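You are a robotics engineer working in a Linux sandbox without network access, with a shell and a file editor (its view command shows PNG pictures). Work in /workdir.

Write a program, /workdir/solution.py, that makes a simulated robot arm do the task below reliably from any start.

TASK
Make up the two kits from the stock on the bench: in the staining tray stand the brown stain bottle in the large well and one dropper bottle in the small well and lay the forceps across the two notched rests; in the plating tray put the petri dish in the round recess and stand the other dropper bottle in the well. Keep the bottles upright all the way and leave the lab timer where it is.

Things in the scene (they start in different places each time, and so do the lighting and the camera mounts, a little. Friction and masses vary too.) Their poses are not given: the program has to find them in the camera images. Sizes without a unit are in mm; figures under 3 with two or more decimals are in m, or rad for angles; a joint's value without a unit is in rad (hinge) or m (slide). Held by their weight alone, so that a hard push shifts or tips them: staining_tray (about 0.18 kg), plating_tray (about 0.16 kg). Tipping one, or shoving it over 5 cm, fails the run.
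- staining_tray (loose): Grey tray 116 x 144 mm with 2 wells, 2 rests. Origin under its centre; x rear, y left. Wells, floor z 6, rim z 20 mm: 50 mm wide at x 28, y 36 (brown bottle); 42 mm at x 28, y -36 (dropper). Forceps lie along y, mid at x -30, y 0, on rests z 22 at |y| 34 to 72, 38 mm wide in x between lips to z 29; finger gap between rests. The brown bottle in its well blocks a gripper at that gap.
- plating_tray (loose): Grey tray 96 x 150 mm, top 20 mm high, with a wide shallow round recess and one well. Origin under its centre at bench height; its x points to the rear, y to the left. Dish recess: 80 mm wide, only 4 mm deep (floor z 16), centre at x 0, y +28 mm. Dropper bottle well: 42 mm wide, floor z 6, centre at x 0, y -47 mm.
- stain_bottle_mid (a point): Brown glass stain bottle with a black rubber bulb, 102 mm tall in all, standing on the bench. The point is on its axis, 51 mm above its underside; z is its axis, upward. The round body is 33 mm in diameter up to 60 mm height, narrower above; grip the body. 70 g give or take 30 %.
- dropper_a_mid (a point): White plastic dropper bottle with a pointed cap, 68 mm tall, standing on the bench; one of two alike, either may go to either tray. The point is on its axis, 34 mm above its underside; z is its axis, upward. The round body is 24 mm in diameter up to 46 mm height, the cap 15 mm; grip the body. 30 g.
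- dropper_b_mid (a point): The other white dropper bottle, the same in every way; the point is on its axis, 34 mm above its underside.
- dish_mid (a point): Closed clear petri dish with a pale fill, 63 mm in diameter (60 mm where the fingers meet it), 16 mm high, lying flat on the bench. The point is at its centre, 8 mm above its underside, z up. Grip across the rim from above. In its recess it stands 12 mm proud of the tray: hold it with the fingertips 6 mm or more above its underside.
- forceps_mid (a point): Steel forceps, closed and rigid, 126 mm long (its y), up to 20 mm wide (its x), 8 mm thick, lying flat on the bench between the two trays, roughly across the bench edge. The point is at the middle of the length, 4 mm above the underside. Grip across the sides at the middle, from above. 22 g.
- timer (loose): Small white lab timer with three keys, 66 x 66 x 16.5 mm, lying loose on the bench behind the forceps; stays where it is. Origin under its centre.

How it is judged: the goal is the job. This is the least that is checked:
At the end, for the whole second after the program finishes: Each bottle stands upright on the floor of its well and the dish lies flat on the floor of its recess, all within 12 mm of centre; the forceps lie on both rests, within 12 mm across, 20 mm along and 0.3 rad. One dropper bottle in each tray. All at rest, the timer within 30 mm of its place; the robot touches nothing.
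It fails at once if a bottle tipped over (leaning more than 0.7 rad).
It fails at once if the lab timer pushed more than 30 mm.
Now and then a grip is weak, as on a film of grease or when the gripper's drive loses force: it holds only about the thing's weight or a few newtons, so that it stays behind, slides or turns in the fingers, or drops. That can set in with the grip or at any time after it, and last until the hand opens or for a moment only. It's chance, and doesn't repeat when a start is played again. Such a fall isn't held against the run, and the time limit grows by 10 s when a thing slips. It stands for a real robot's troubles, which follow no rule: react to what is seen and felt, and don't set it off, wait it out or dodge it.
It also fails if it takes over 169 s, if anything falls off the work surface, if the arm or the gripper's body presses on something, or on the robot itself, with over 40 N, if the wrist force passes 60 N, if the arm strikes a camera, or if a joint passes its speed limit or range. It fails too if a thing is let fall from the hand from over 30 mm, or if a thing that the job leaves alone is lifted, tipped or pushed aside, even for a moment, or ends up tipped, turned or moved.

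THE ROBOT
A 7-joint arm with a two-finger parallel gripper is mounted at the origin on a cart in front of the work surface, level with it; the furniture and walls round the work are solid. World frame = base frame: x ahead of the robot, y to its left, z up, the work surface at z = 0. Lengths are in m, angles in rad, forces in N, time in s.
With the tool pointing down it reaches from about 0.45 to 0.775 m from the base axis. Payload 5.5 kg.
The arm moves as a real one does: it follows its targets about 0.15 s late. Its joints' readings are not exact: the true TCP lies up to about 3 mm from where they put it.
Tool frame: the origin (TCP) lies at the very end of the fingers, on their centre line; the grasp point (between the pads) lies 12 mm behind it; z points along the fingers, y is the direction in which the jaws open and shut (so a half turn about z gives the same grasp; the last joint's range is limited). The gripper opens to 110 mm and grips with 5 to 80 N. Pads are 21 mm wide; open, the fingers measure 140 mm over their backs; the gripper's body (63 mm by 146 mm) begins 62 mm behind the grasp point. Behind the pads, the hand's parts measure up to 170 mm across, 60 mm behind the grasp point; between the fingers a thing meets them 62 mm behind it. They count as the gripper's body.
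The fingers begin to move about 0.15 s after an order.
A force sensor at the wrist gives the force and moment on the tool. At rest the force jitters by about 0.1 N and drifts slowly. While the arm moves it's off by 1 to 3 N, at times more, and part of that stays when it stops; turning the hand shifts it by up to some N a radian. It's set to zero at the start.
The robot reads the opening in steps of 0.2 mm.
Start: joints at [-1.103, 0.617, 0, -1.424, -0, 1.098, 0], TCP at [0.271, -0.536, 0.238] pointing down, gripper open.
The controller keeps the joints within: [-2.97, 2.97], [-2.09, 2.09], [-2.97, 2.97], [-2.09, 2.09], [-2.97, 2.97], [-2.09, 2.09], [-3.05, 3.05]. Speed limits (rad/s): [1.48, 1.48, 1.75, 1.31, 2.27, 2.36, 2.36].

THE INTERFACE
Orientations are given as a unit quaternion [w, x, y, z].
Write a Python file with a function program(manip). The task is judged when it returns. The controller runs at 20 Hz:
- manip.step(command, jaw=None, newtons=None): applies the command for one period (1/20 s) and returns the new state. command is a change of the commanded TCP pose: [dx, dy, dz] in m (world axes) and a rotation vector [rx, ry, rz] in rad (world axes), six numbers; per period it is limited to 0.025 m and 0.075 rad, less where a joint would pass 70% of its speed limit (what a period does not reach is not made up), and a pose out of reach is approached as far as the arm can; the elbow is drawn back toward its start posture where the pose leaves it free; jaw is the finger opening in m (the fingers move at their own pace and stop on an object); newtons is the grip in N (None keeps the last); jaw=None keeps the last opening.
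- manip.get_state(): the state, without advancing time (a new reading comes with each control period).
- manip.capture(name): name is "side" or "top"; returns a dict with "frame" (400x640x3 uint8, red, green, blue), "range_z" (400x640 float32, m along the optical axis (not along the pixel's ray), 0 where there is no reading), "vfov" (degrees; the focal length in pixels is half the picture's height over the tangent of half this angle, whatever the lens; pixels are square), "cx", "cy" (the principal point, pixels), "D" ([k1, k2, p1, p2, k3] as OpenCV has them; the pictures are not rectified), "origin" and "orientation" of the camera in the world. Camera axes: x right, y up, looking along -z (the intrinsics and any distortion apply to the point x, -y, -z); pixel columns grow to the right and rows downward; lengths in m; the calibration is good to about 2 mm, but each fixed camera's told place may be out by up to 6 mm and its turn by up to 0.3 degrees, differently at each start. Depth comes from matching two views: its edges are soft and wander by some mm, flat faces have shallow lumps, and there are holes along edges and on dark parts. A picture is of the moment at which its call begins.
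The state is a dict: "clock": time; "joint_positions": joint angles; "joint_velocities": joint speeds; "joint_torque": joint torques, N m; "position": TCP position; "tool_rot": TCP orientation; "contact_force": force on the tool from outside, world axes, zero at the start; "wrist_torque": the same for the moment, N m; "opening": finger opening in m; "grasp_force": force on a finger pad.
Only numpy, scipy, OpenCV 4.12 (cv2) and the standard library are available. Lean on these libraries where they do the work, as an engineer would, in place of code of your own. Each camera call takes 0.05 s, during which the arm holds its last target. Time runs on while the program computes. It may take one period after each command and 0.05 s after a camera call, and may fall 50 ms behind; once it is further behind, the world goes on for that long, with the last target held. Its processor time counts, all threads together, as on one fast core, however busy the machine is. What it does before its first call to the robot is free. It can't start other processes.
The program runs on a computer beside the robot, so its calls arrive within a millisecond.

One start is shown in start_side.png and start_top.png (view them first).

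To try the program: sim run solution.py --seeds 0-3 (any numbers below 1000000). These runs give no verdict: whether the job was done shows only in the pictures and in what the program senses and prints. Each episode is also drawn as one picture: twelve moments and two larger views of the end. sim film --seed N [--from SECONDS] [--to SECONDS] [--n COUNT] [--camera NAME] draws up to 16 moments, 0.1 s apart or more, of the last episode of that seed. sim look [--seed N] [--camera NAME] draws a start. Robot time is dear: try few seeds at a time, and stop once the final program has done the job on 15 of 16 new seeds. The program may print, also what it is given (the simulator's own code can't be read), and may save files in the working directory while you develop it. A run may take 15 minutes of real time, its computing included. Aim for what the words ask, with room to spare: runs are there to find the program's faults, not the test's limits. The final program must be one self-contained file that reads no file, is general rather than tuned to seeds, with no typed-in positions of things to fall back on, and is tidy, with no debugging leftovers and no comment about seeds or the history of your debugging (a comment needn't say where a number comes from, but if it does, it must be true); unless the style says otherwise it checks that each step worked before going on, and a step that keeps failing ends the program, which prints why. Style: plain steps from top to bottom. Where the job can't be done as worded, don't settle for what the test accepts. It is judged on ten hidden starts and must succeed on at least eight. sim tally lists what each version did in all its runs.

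View /workdir/start_side.png

View /workdir/start_top.png

```bash
cd /workdir; ls -la; sim --help; sim run --help; sim look --help; sim film --help; nproc; python3 -c "import cv2,scipy,numpy;print(cv2.__version__,scipy.__version__,numpy.__version__)"; python3 -c "import matplotlib"
```

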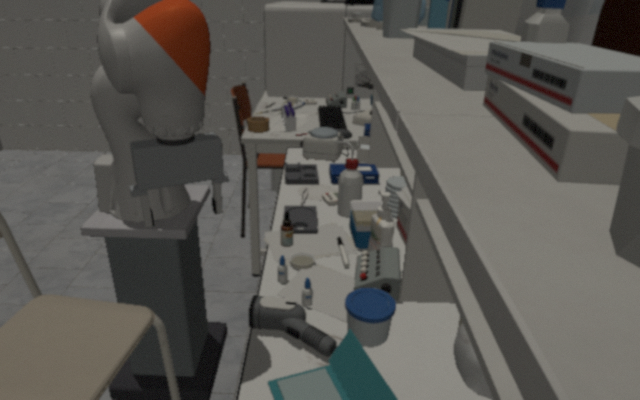

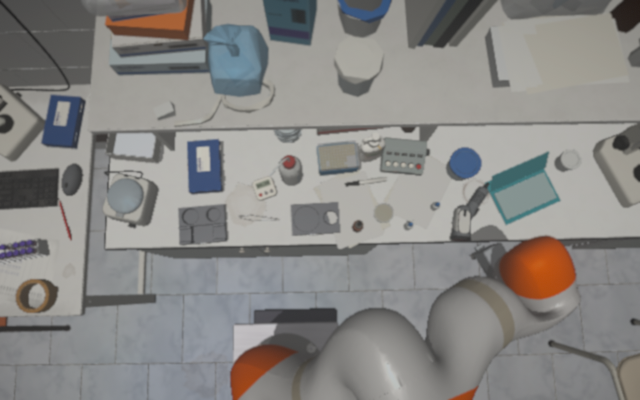

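```text
total 604
drwxr-xr-x  3 agent agent   4096 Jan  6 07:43 .
drwxr-xr-x 23 root  root    4096 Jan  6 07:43 ..
drwxr-xr-x  2 agent agent   4096 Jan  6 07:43 pics
-rw-r--r--  1 agent agent 346646 Jan  1  1970 start_side.png
-rw-r--r--  1 agent agent 257770 Jan  1  1970 start_top.png
usage: sim [-h] {run,look,film,tally} ...

positional arguments:
  {run,look,film,tally}

options:
  -h, --help            show this help message and exit
usage: sim run [-h] [--seeds SEEDS] [--film] program

positional arguments:
  program

options:
  -h, --help     show this help message and exit
  --seeds SEEDS
  --film
usage: sim look [-h] [--seed SEED] [--camera CAMERA]

options:
  -h, --help       show this help message and exit
  --seed SEED
  --camera CAMERA
usage: sim film [-h] [--seed SEED] [--from START] [--to STOP] [--n N]
                [--camera CAMERA]

options:
  -h, --help       show this help message and exit
  --seed SEED
  --from START
  --to STOP
  --n N
  --camera CAMERA
4
4.12.0 1.16.1 2.3.5
Traceback (most recent call last):
  File "<string>", line 1, in <module>
    import matplotlib
ModuleNotFoundError: No module named 'matplotlib'
```

```bash
cd /workdir; mkdir -p data; cat > grab.py <<'E'
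import numpy as np, pickle, os, glob
def program(manip):
    n=len(glob.glob('data/g*.pkl'))
    d={'state':manip.get_state()}
    for c in ('top','side'):
        d[c]=[manip.capture(c) for _ in range(6)]
    pickle.dump(d,open('data/g%d.pkl'%n,'wb'))
    print(n,d['state'])
    for c in ('top','side'):
        print({k:v for k,v in d[c][0].items() if k not in('frame','range_z')})
E
sim run grab.py --seeds 0; ls data pics; sim tally
```

```text
seed 0: ran (1.9 s)
  peaks (forces smoothed over 0.04 s; joint_speed as a share of its limit): {'wrist_N': 0.03, 'joint_speed': 0.0}
  printed:
    0 {'clock': 0.0, 'joint_positions': array([-1.10301213e+00,  6.17293224e-01,  2.32232076e-05, -1.42439501e+00,
           -5.40200794e-08,  1.09826688e+00,  2.29245968e-05]), 'joint_velocities': array([-0.00097844,  0.00011148, -0.00067454,  0.00080202,  0.00037161,
            0.00187688,  0.00015197]), 'joint_torque': array([-3.49107977e-02, -6.03933433e+01, -4.63466092e-01,  2.47785378e+01,
           -6.47728041e-01, -7.86302756e-03,  3.39106950e-02]), 'position': array([ 0.27057473, -0.53557023,  0.23751611]), 'tool_rot': array([ 7.00895048e-04,  5.23972109e-01,  8.51735028e-01, -4.23293160e-04]), 'contact_force': array([0., 0., 0.]), 'wrist_torque': array([-0.00189183, -0.0012237 , -0.00284561]), 'grasp_force': 0.0, 'opening': 0.11044799999999999}
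    {'vfov': 46.00371818719197, 'cx': 318.01700256806646, 'cy': 206.39231456165348, 'D': array([-0.03531196,  0.        ,  0.        ,  0.        ,  0.        ]), 'origin': array([ 0.25698465, -0.08461362,  1.4660088 ]), 'orientation': array([ 0.70526512,  0.06243505, -0.06381034, -0.70330023])}
    {'vfov': 45.979660005408846, 'cx': 307.9078696940299, 'cy': 205.66991007765282, 'D': array([-0.03376939,  0.        ,  0.        ,  0.        ,  0.        ]), 'origin': array([ 0.50030504, -1.28407287,  0.6414814 ]), 'orientation': array([ 0.84900319,  0.52828573,  0.00801573, -0.00659632])}
1 run
data:
g0.pkl

pics:
version 1, grab.py: 1 runs, on seeds 0; peak wrist force 0 N, highest fall 0 mm, largest shift of a thing to be left alone 0 mm
The program as it stands hasn't run.
```

```bash
cd /workdir; sim run grab.py --seeds 1-5 | grep -v "^ *-\?[0-9].*e-" | cut -c1-330; cat > view.py <<'E'
import pickle,sys,numpy as np,cv2
from scipy.spatial.transform import Rotation as Rot
def rot(q): return Rot.from_quat([q[1],q[2],q[3],q[0]]).as_matrix()
def K(c):
    f=200/np.tan(np.radians(c['vfov'])/2); return np.array([[f,0,c['cx']],[0,f,c['cy']],[0,0,1]])
def proj(c,P):
    R=rot(c['orientation'])@np.diag([1,-1,-1]); p=(P.reshape(-1,3)-c['origin'])@R
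    n=p[:,:2]/p[:,2:]; r2=(n**2).sum(1,keepdims=True); n=n*(1+c['D'][0]*r2); k=K(c)
    return (n*k[0,0]+k[:2,2]).reshape(P.shape[:-1]+(2,))
def cloud(c,z):
    u,v=np.meshgrid(np.arange(640.),np.arange(400.))
    n=cv2.undistortPoints(np.stack([u,v],-1).reshape(-1,1,2),K(c),c['D']).reshape(400,640,2)
    R=rot(c['orientation'])@np.diag([1,-1,-1])
    return np.dstack([n,np.ones((400,640))])*z[...,None]@R.T+c['origin']
def avg(cs):
    z=np.stack([c['range_z'] for c in cs]); k=(z>0).sum(0)
    return np.mean([c['frame'] for c in cs],0), z.sum(0)/np.maximum(k,1)
if __name__=='__main__':
  for i in sys.argv[1:]:
    d=pickle.load(open(f'data/g{i}.pkl','rb'))
    im,z=avg(d['top']); P=cloud(d['top'][0],z)
    h=cv2.applyColorMap(np.clip((P[...,2]+.01)/.08*255,0,255).astype('u1'),cv2.COLORMAP_TURBO); h[z==0]=0
    s=(slice(140,270),slice(150,480))
    o=np.vstack([cv2.resize(im[s][...,::-1].astype('u1'),None,fx=5,fy=5,interpolation=cv2.INTER_CUBIC),cv2.resize(h[s],None,fx=5,fy=5,interpolation=cv2.INTER_NEAREST)])
    cv2.imwrite(f'pics/t{i}.png',o)
    im,z=avg(d['side']); P=cloud(d['side'][0],z)
    h=cv2.applyColorMap(np.clip((P[...,2]+.01)/.08*255,0,255).astype('u1'),cv2.COLORMAP_TURBO); h[z==0]=0
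    s=(slice(140,340),slice(240,390))
    o=np.hstack([cv2.resize(im[s][...,::-1].astype('u1'),None,fx=5,fy=5,interpolation=cv2.INTER_CUBIC),cv2.resize(h[s],None,fx=5,fy=5,interpolation=cv2.INTER_NEAREST)])
    cv2.imwrite(f'pics/s{i}.png',o)
E
python3 view.py 0 1 2 3 4 5
```

View /workdir/pics/t0.png

View /workdir/pics/s0.png

```text
seed 1: ran (1.9 s)
  peaks (forces smoothed over 0.04 s; joint_speed as a share of its limit): {'wrist_N': 0.03, 'joint_speed': 0.0}
  printed:
    {'vfov': 46.00371818719197, 'cx': 318.01700256806646, 'cy': 206.39231456165348, 'D': array([-0.03531196,  0.        ,  0.        ,  0.        ,  0.        ]), 'origin': array([ 0.25676088, -0.09530422,  1.46152505]), 'orientation': array([-0.69826891, -0.05361891,  0.05671384,  0.71156805])}
    {'vfov': 45.979660005408846, 'cx': 307.9078696940299, 'cy': 205.66991007765282, 'D': array([-0.03376939,  0.        ,  0.        ,  0.        ,  0.        ]), 'origin': array([ 0.51788734, -1.27908126,  0.66468396]), 'orientation': array([0.85762203, 0.5141953 , 0.00839717, 0.00414039])}
seed 2: ran (1.9 s)
  peaks (forces smoothed over 0.04 s; joint_speed as a share of its limit): {'wrist_N': 0.03, 'joint_speed': 0.0}
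  printed:
    {'vfov': 46.00371818719197, 'cx': 318.01700256806646, 'cy': 206.39231456165348, 'D': array([-0.03531196,  0.        ,  0.        ,  0.        ,  0.        ]), 'origin': array([ 0.24303281, -0.10282878,  1.49039402]), 'orientation': array([-0.69386068, -0.06354972,  0.05981966,  0.71480095])}
    {'vfov': 45.979660005408846, 'cx': 307.9078696940299, 'cy': 205.66991007765282, 'D': array([-0.03376939,  0.        ,  0.        ,  0.        ,  0.        ]), 'origin': array([ 0.52296642, -1.28413391,  0.65977103]), 'orientation': array([ 0.84810439,  0.52977599,  0.00720432, -0.00211016])}
seed 3: ran (1.9 s)
  peaks (forces smoothed over 0.04 s; joint_speed as a share of its limit): {'wrist_N': 0.03, 'joint_speed': 0.0}
  printed:
    {'vfov': 46.00371818719197, 'cx': 318.01700256806646, 'cy': 206.39231456165348, 'D': array([-0.03531196,  0.        ,  0.        ,  0.        ,  0.        ]), 'origin': array([ 0.25828312, -0.10325491,  1.48531092]), 'orientation': array([-0.70027878, -0.05861245,  0.05629901,  0.70922819])}
    {'vfov': 45.979660005408846, 'cx': 307.9078696940299, 'cy': 205.66991007765282, 'D': array([-0.03376939,  0.        ,  0.        ,  0.        ,  0.        ]), 'origin': array([ 0.49991903, -1.28659064,  0.65646754]), 'orientation': array([ 0.85306402,  0.52164031, -0.00911582,  0.00949025])}
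seed 4: ran (1.9 s)
  peaks (forces smoothed over 0.04 s; joint_speed as a share of its limit): {'wrist_N': 0.03, 'joint_speed': 0.0}
  printed:
    {'vfov': 46.00371818719197, 'cx': 318.01700256806646, 'cy': 206.39231456165348, 'D': array([-0.03531196,  0.        ,  0.        ,  0.        ,  0.        ]), 'origin': array([ 0.25895096, -0.09709749,  1.45812279]), 'orientation': array([-0.69276505, -0.06171383,  0.06564412,  0.71551299])}
    {'vfov': 45.979660005408846, 'cx': 307.9078696940299, 'cy': 205.66991007765282, 'D': array([-0.03376939,  0.        ,  0.        ,  0.        ,  0.        ]), 'origin': array([ 0.50690447, -1.27781087,  0.66524605]), 'orientation': array([ 0.85249075,  0.5226204 , -0.0058283 ,  0.00966781])}
seed 5: ran (1.9 s)
  peaks (forces smoothed over 0.04 s; joint_speed as a share of its limit): {'wrist_N': 0.03, 'joint_speed': 0.0}
  printed:
    {'vfov': 46.00371818719197, 'cx': 318.01700256806646, 'cy': 206.39231456165348, 'D': array([-0.03531196,  0.        ,  0.        ,  0.        ,  0.        ]), 'origin': array([ 0.23337008, -0.09691296,  1.48813099]), 'orientation': array([-0.6971338 , -0.0647208 ,  0.06625329,  0.71093332])}
    {'vfov': 45.979660005408846, 'cx': 307.9078696940299, 'cy': 205.66991007765282, 'D': array([-0.03376939,  0.        ,  0.        ,  0.        ,  0.        ]), 'origin': array([ 0.52884317, -1.28927526,  0.65056419]), 'orientation': array([0.84852972, 0.52894182, 0.01378147, 0.00528472])}
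5 run
Traceback (most recent call last):
  File "/workdir/view.py", line 20, in <module>
    d=pickle.load(open(f'data/g{i}.pkl','rb'))
                  ~~~~^^^^^^^^^^^^^^^^^^^^^^^
FileNotFoundError: [Errno 2] No such file or directory: 'data/g3.pkl'
```

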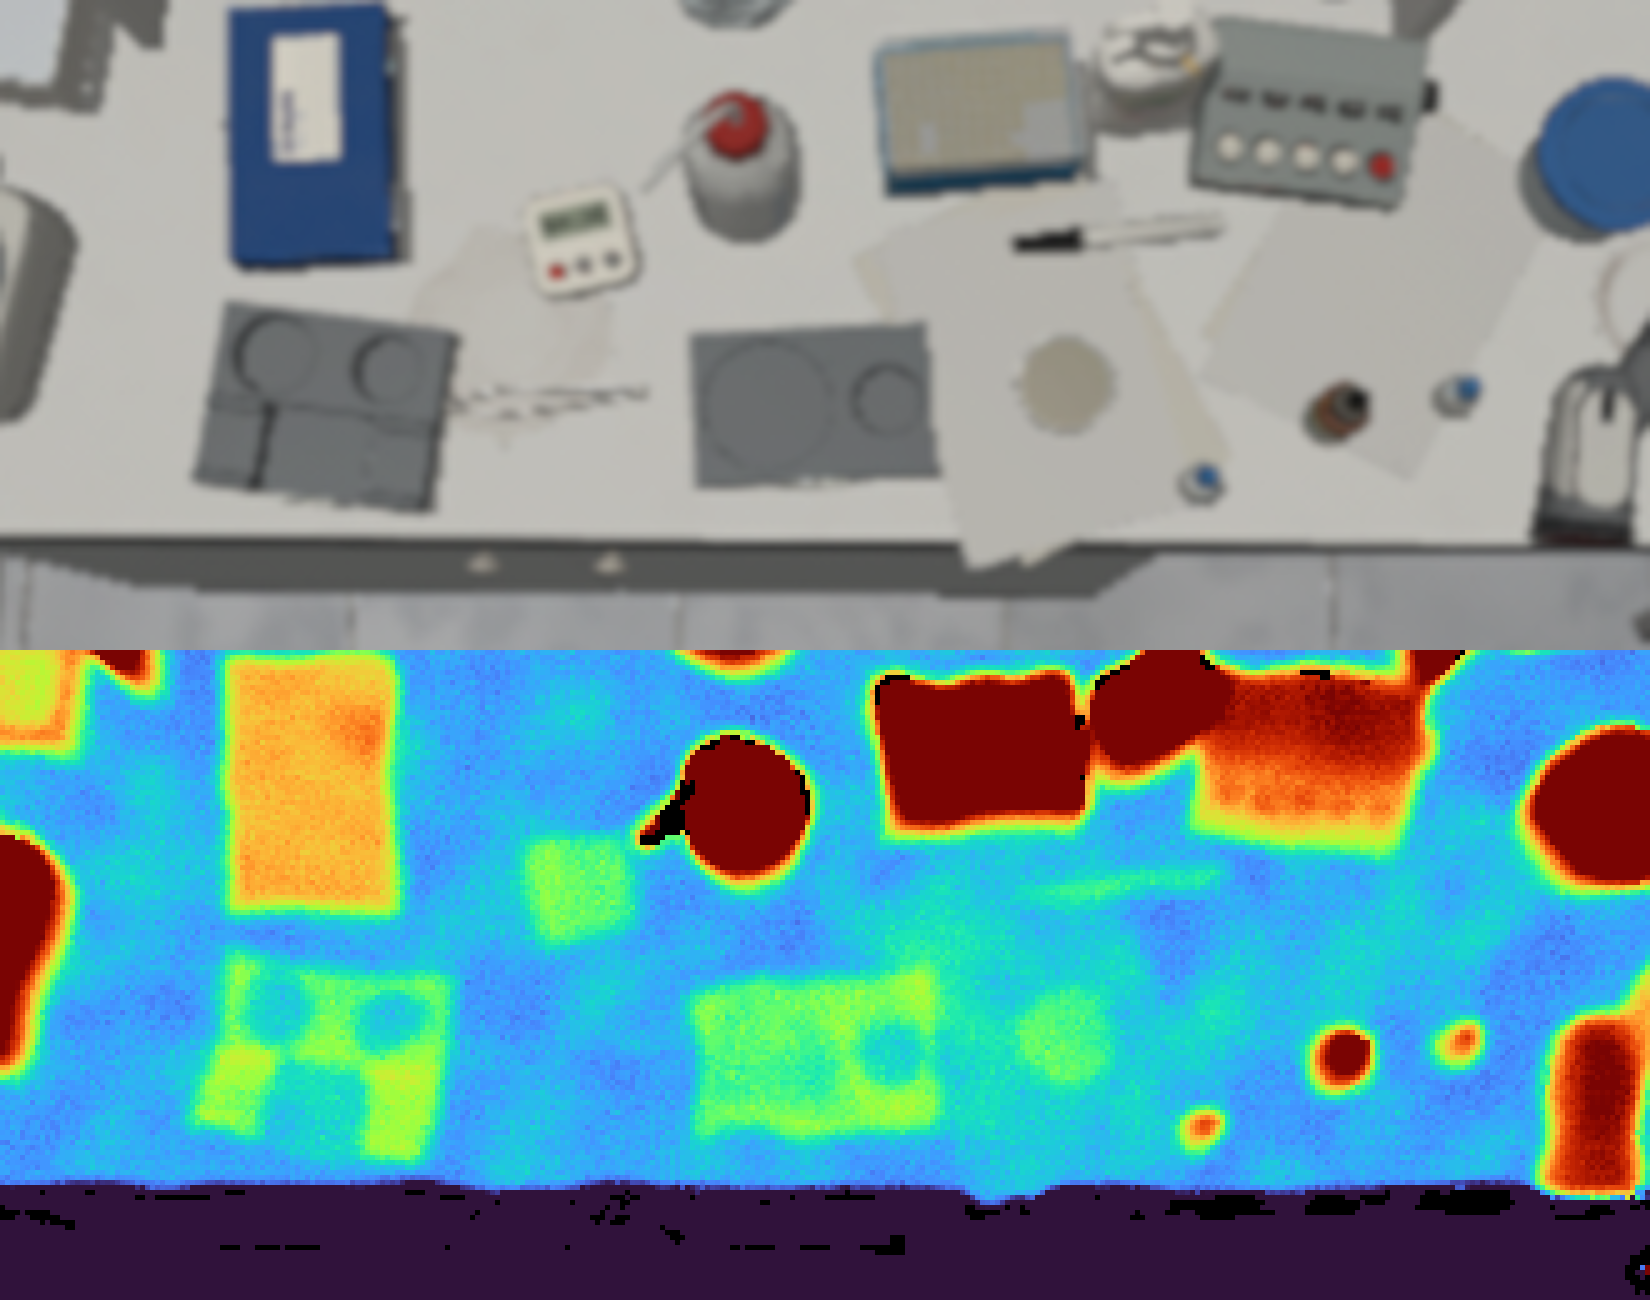

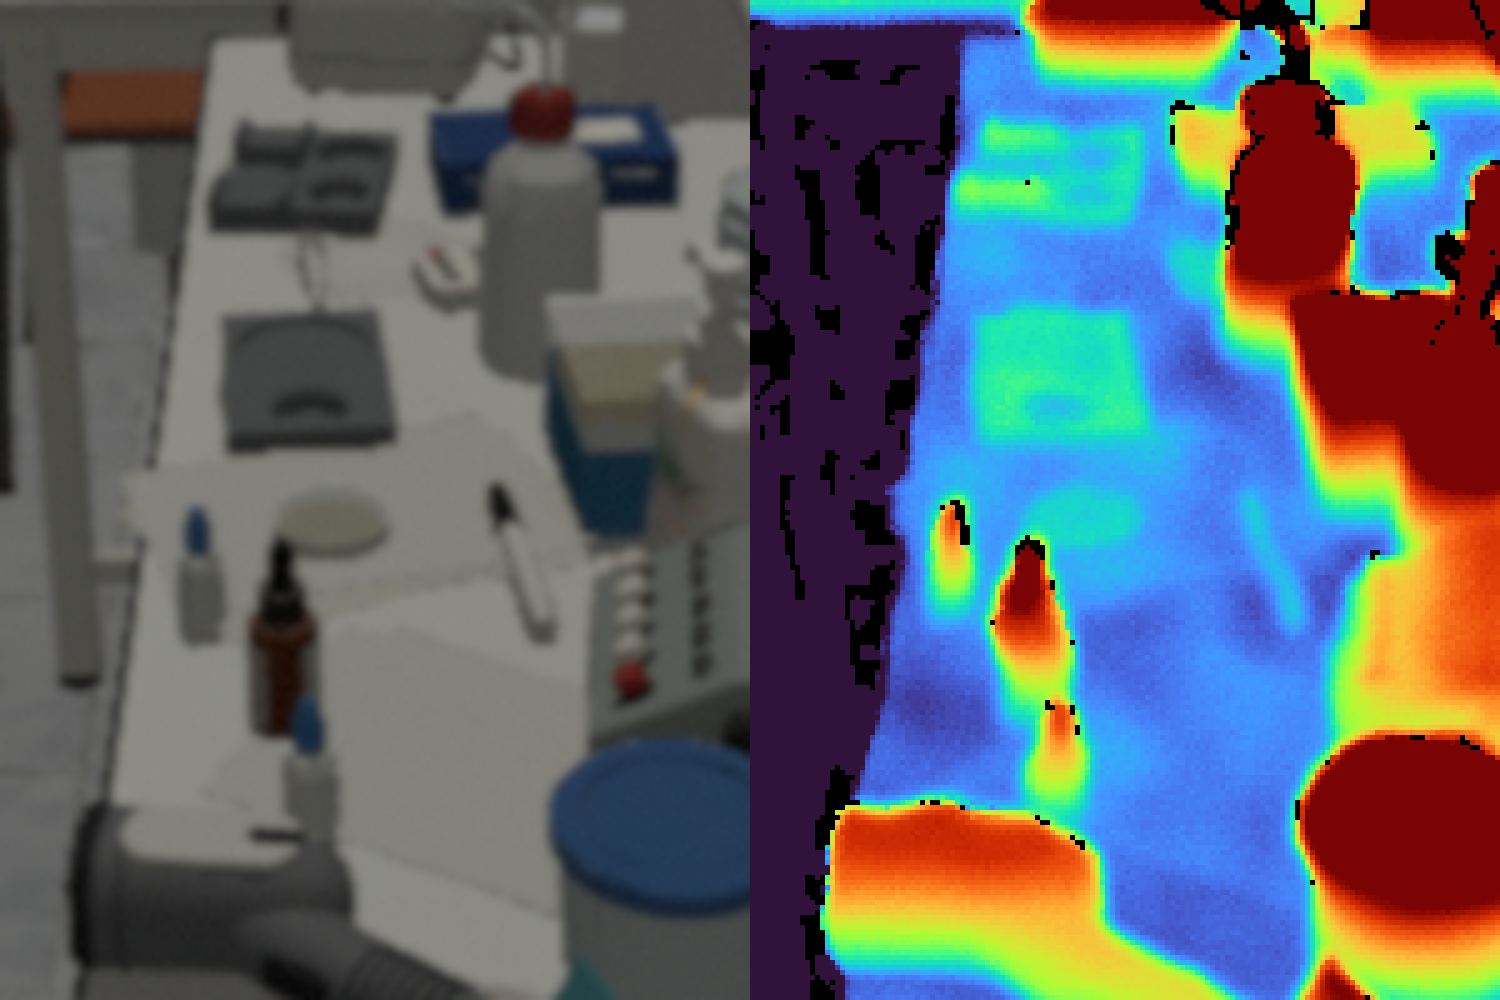

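```bash
cd /workdir; ls data; for s in 10 11 12 13 14 15 16 17 18 19 20 21; do sim look --seed $s --camera top; done; sim look --seed 10 --camera foo; ls pics
```

```text
g0.pkl
g1.pkl
g2.pkl
picture: /workdir/pics/look_1.png
picture: /workdir/pics/look_2.png
picture: /workdir/pics/look_3.png
picture: /workdir/pics/look_4.png
picture: /workdir/pics/look_5.png
picture: /workdir/pics/look_6.png
picture: /workdir/pics/look_7.png
picture: /workdir/pics/look_8.png
picture: /workdir/pics/look_9.png
picture: /workdir/pics/look_10.png
picture: /workdir/pics/look_11.png
picture: /workdir/pics/look_12.png
look_1.png
look_10.png
look_11.png
look_12.png
look_2.png
look_3.png
look_4.png
look_5.png
look_6.png
look_7.png
look_8.png
look_9.png
s0.png
s1.png
s2.png
t0.png
t1.png
t2.png
refused: cameras: side, top
```

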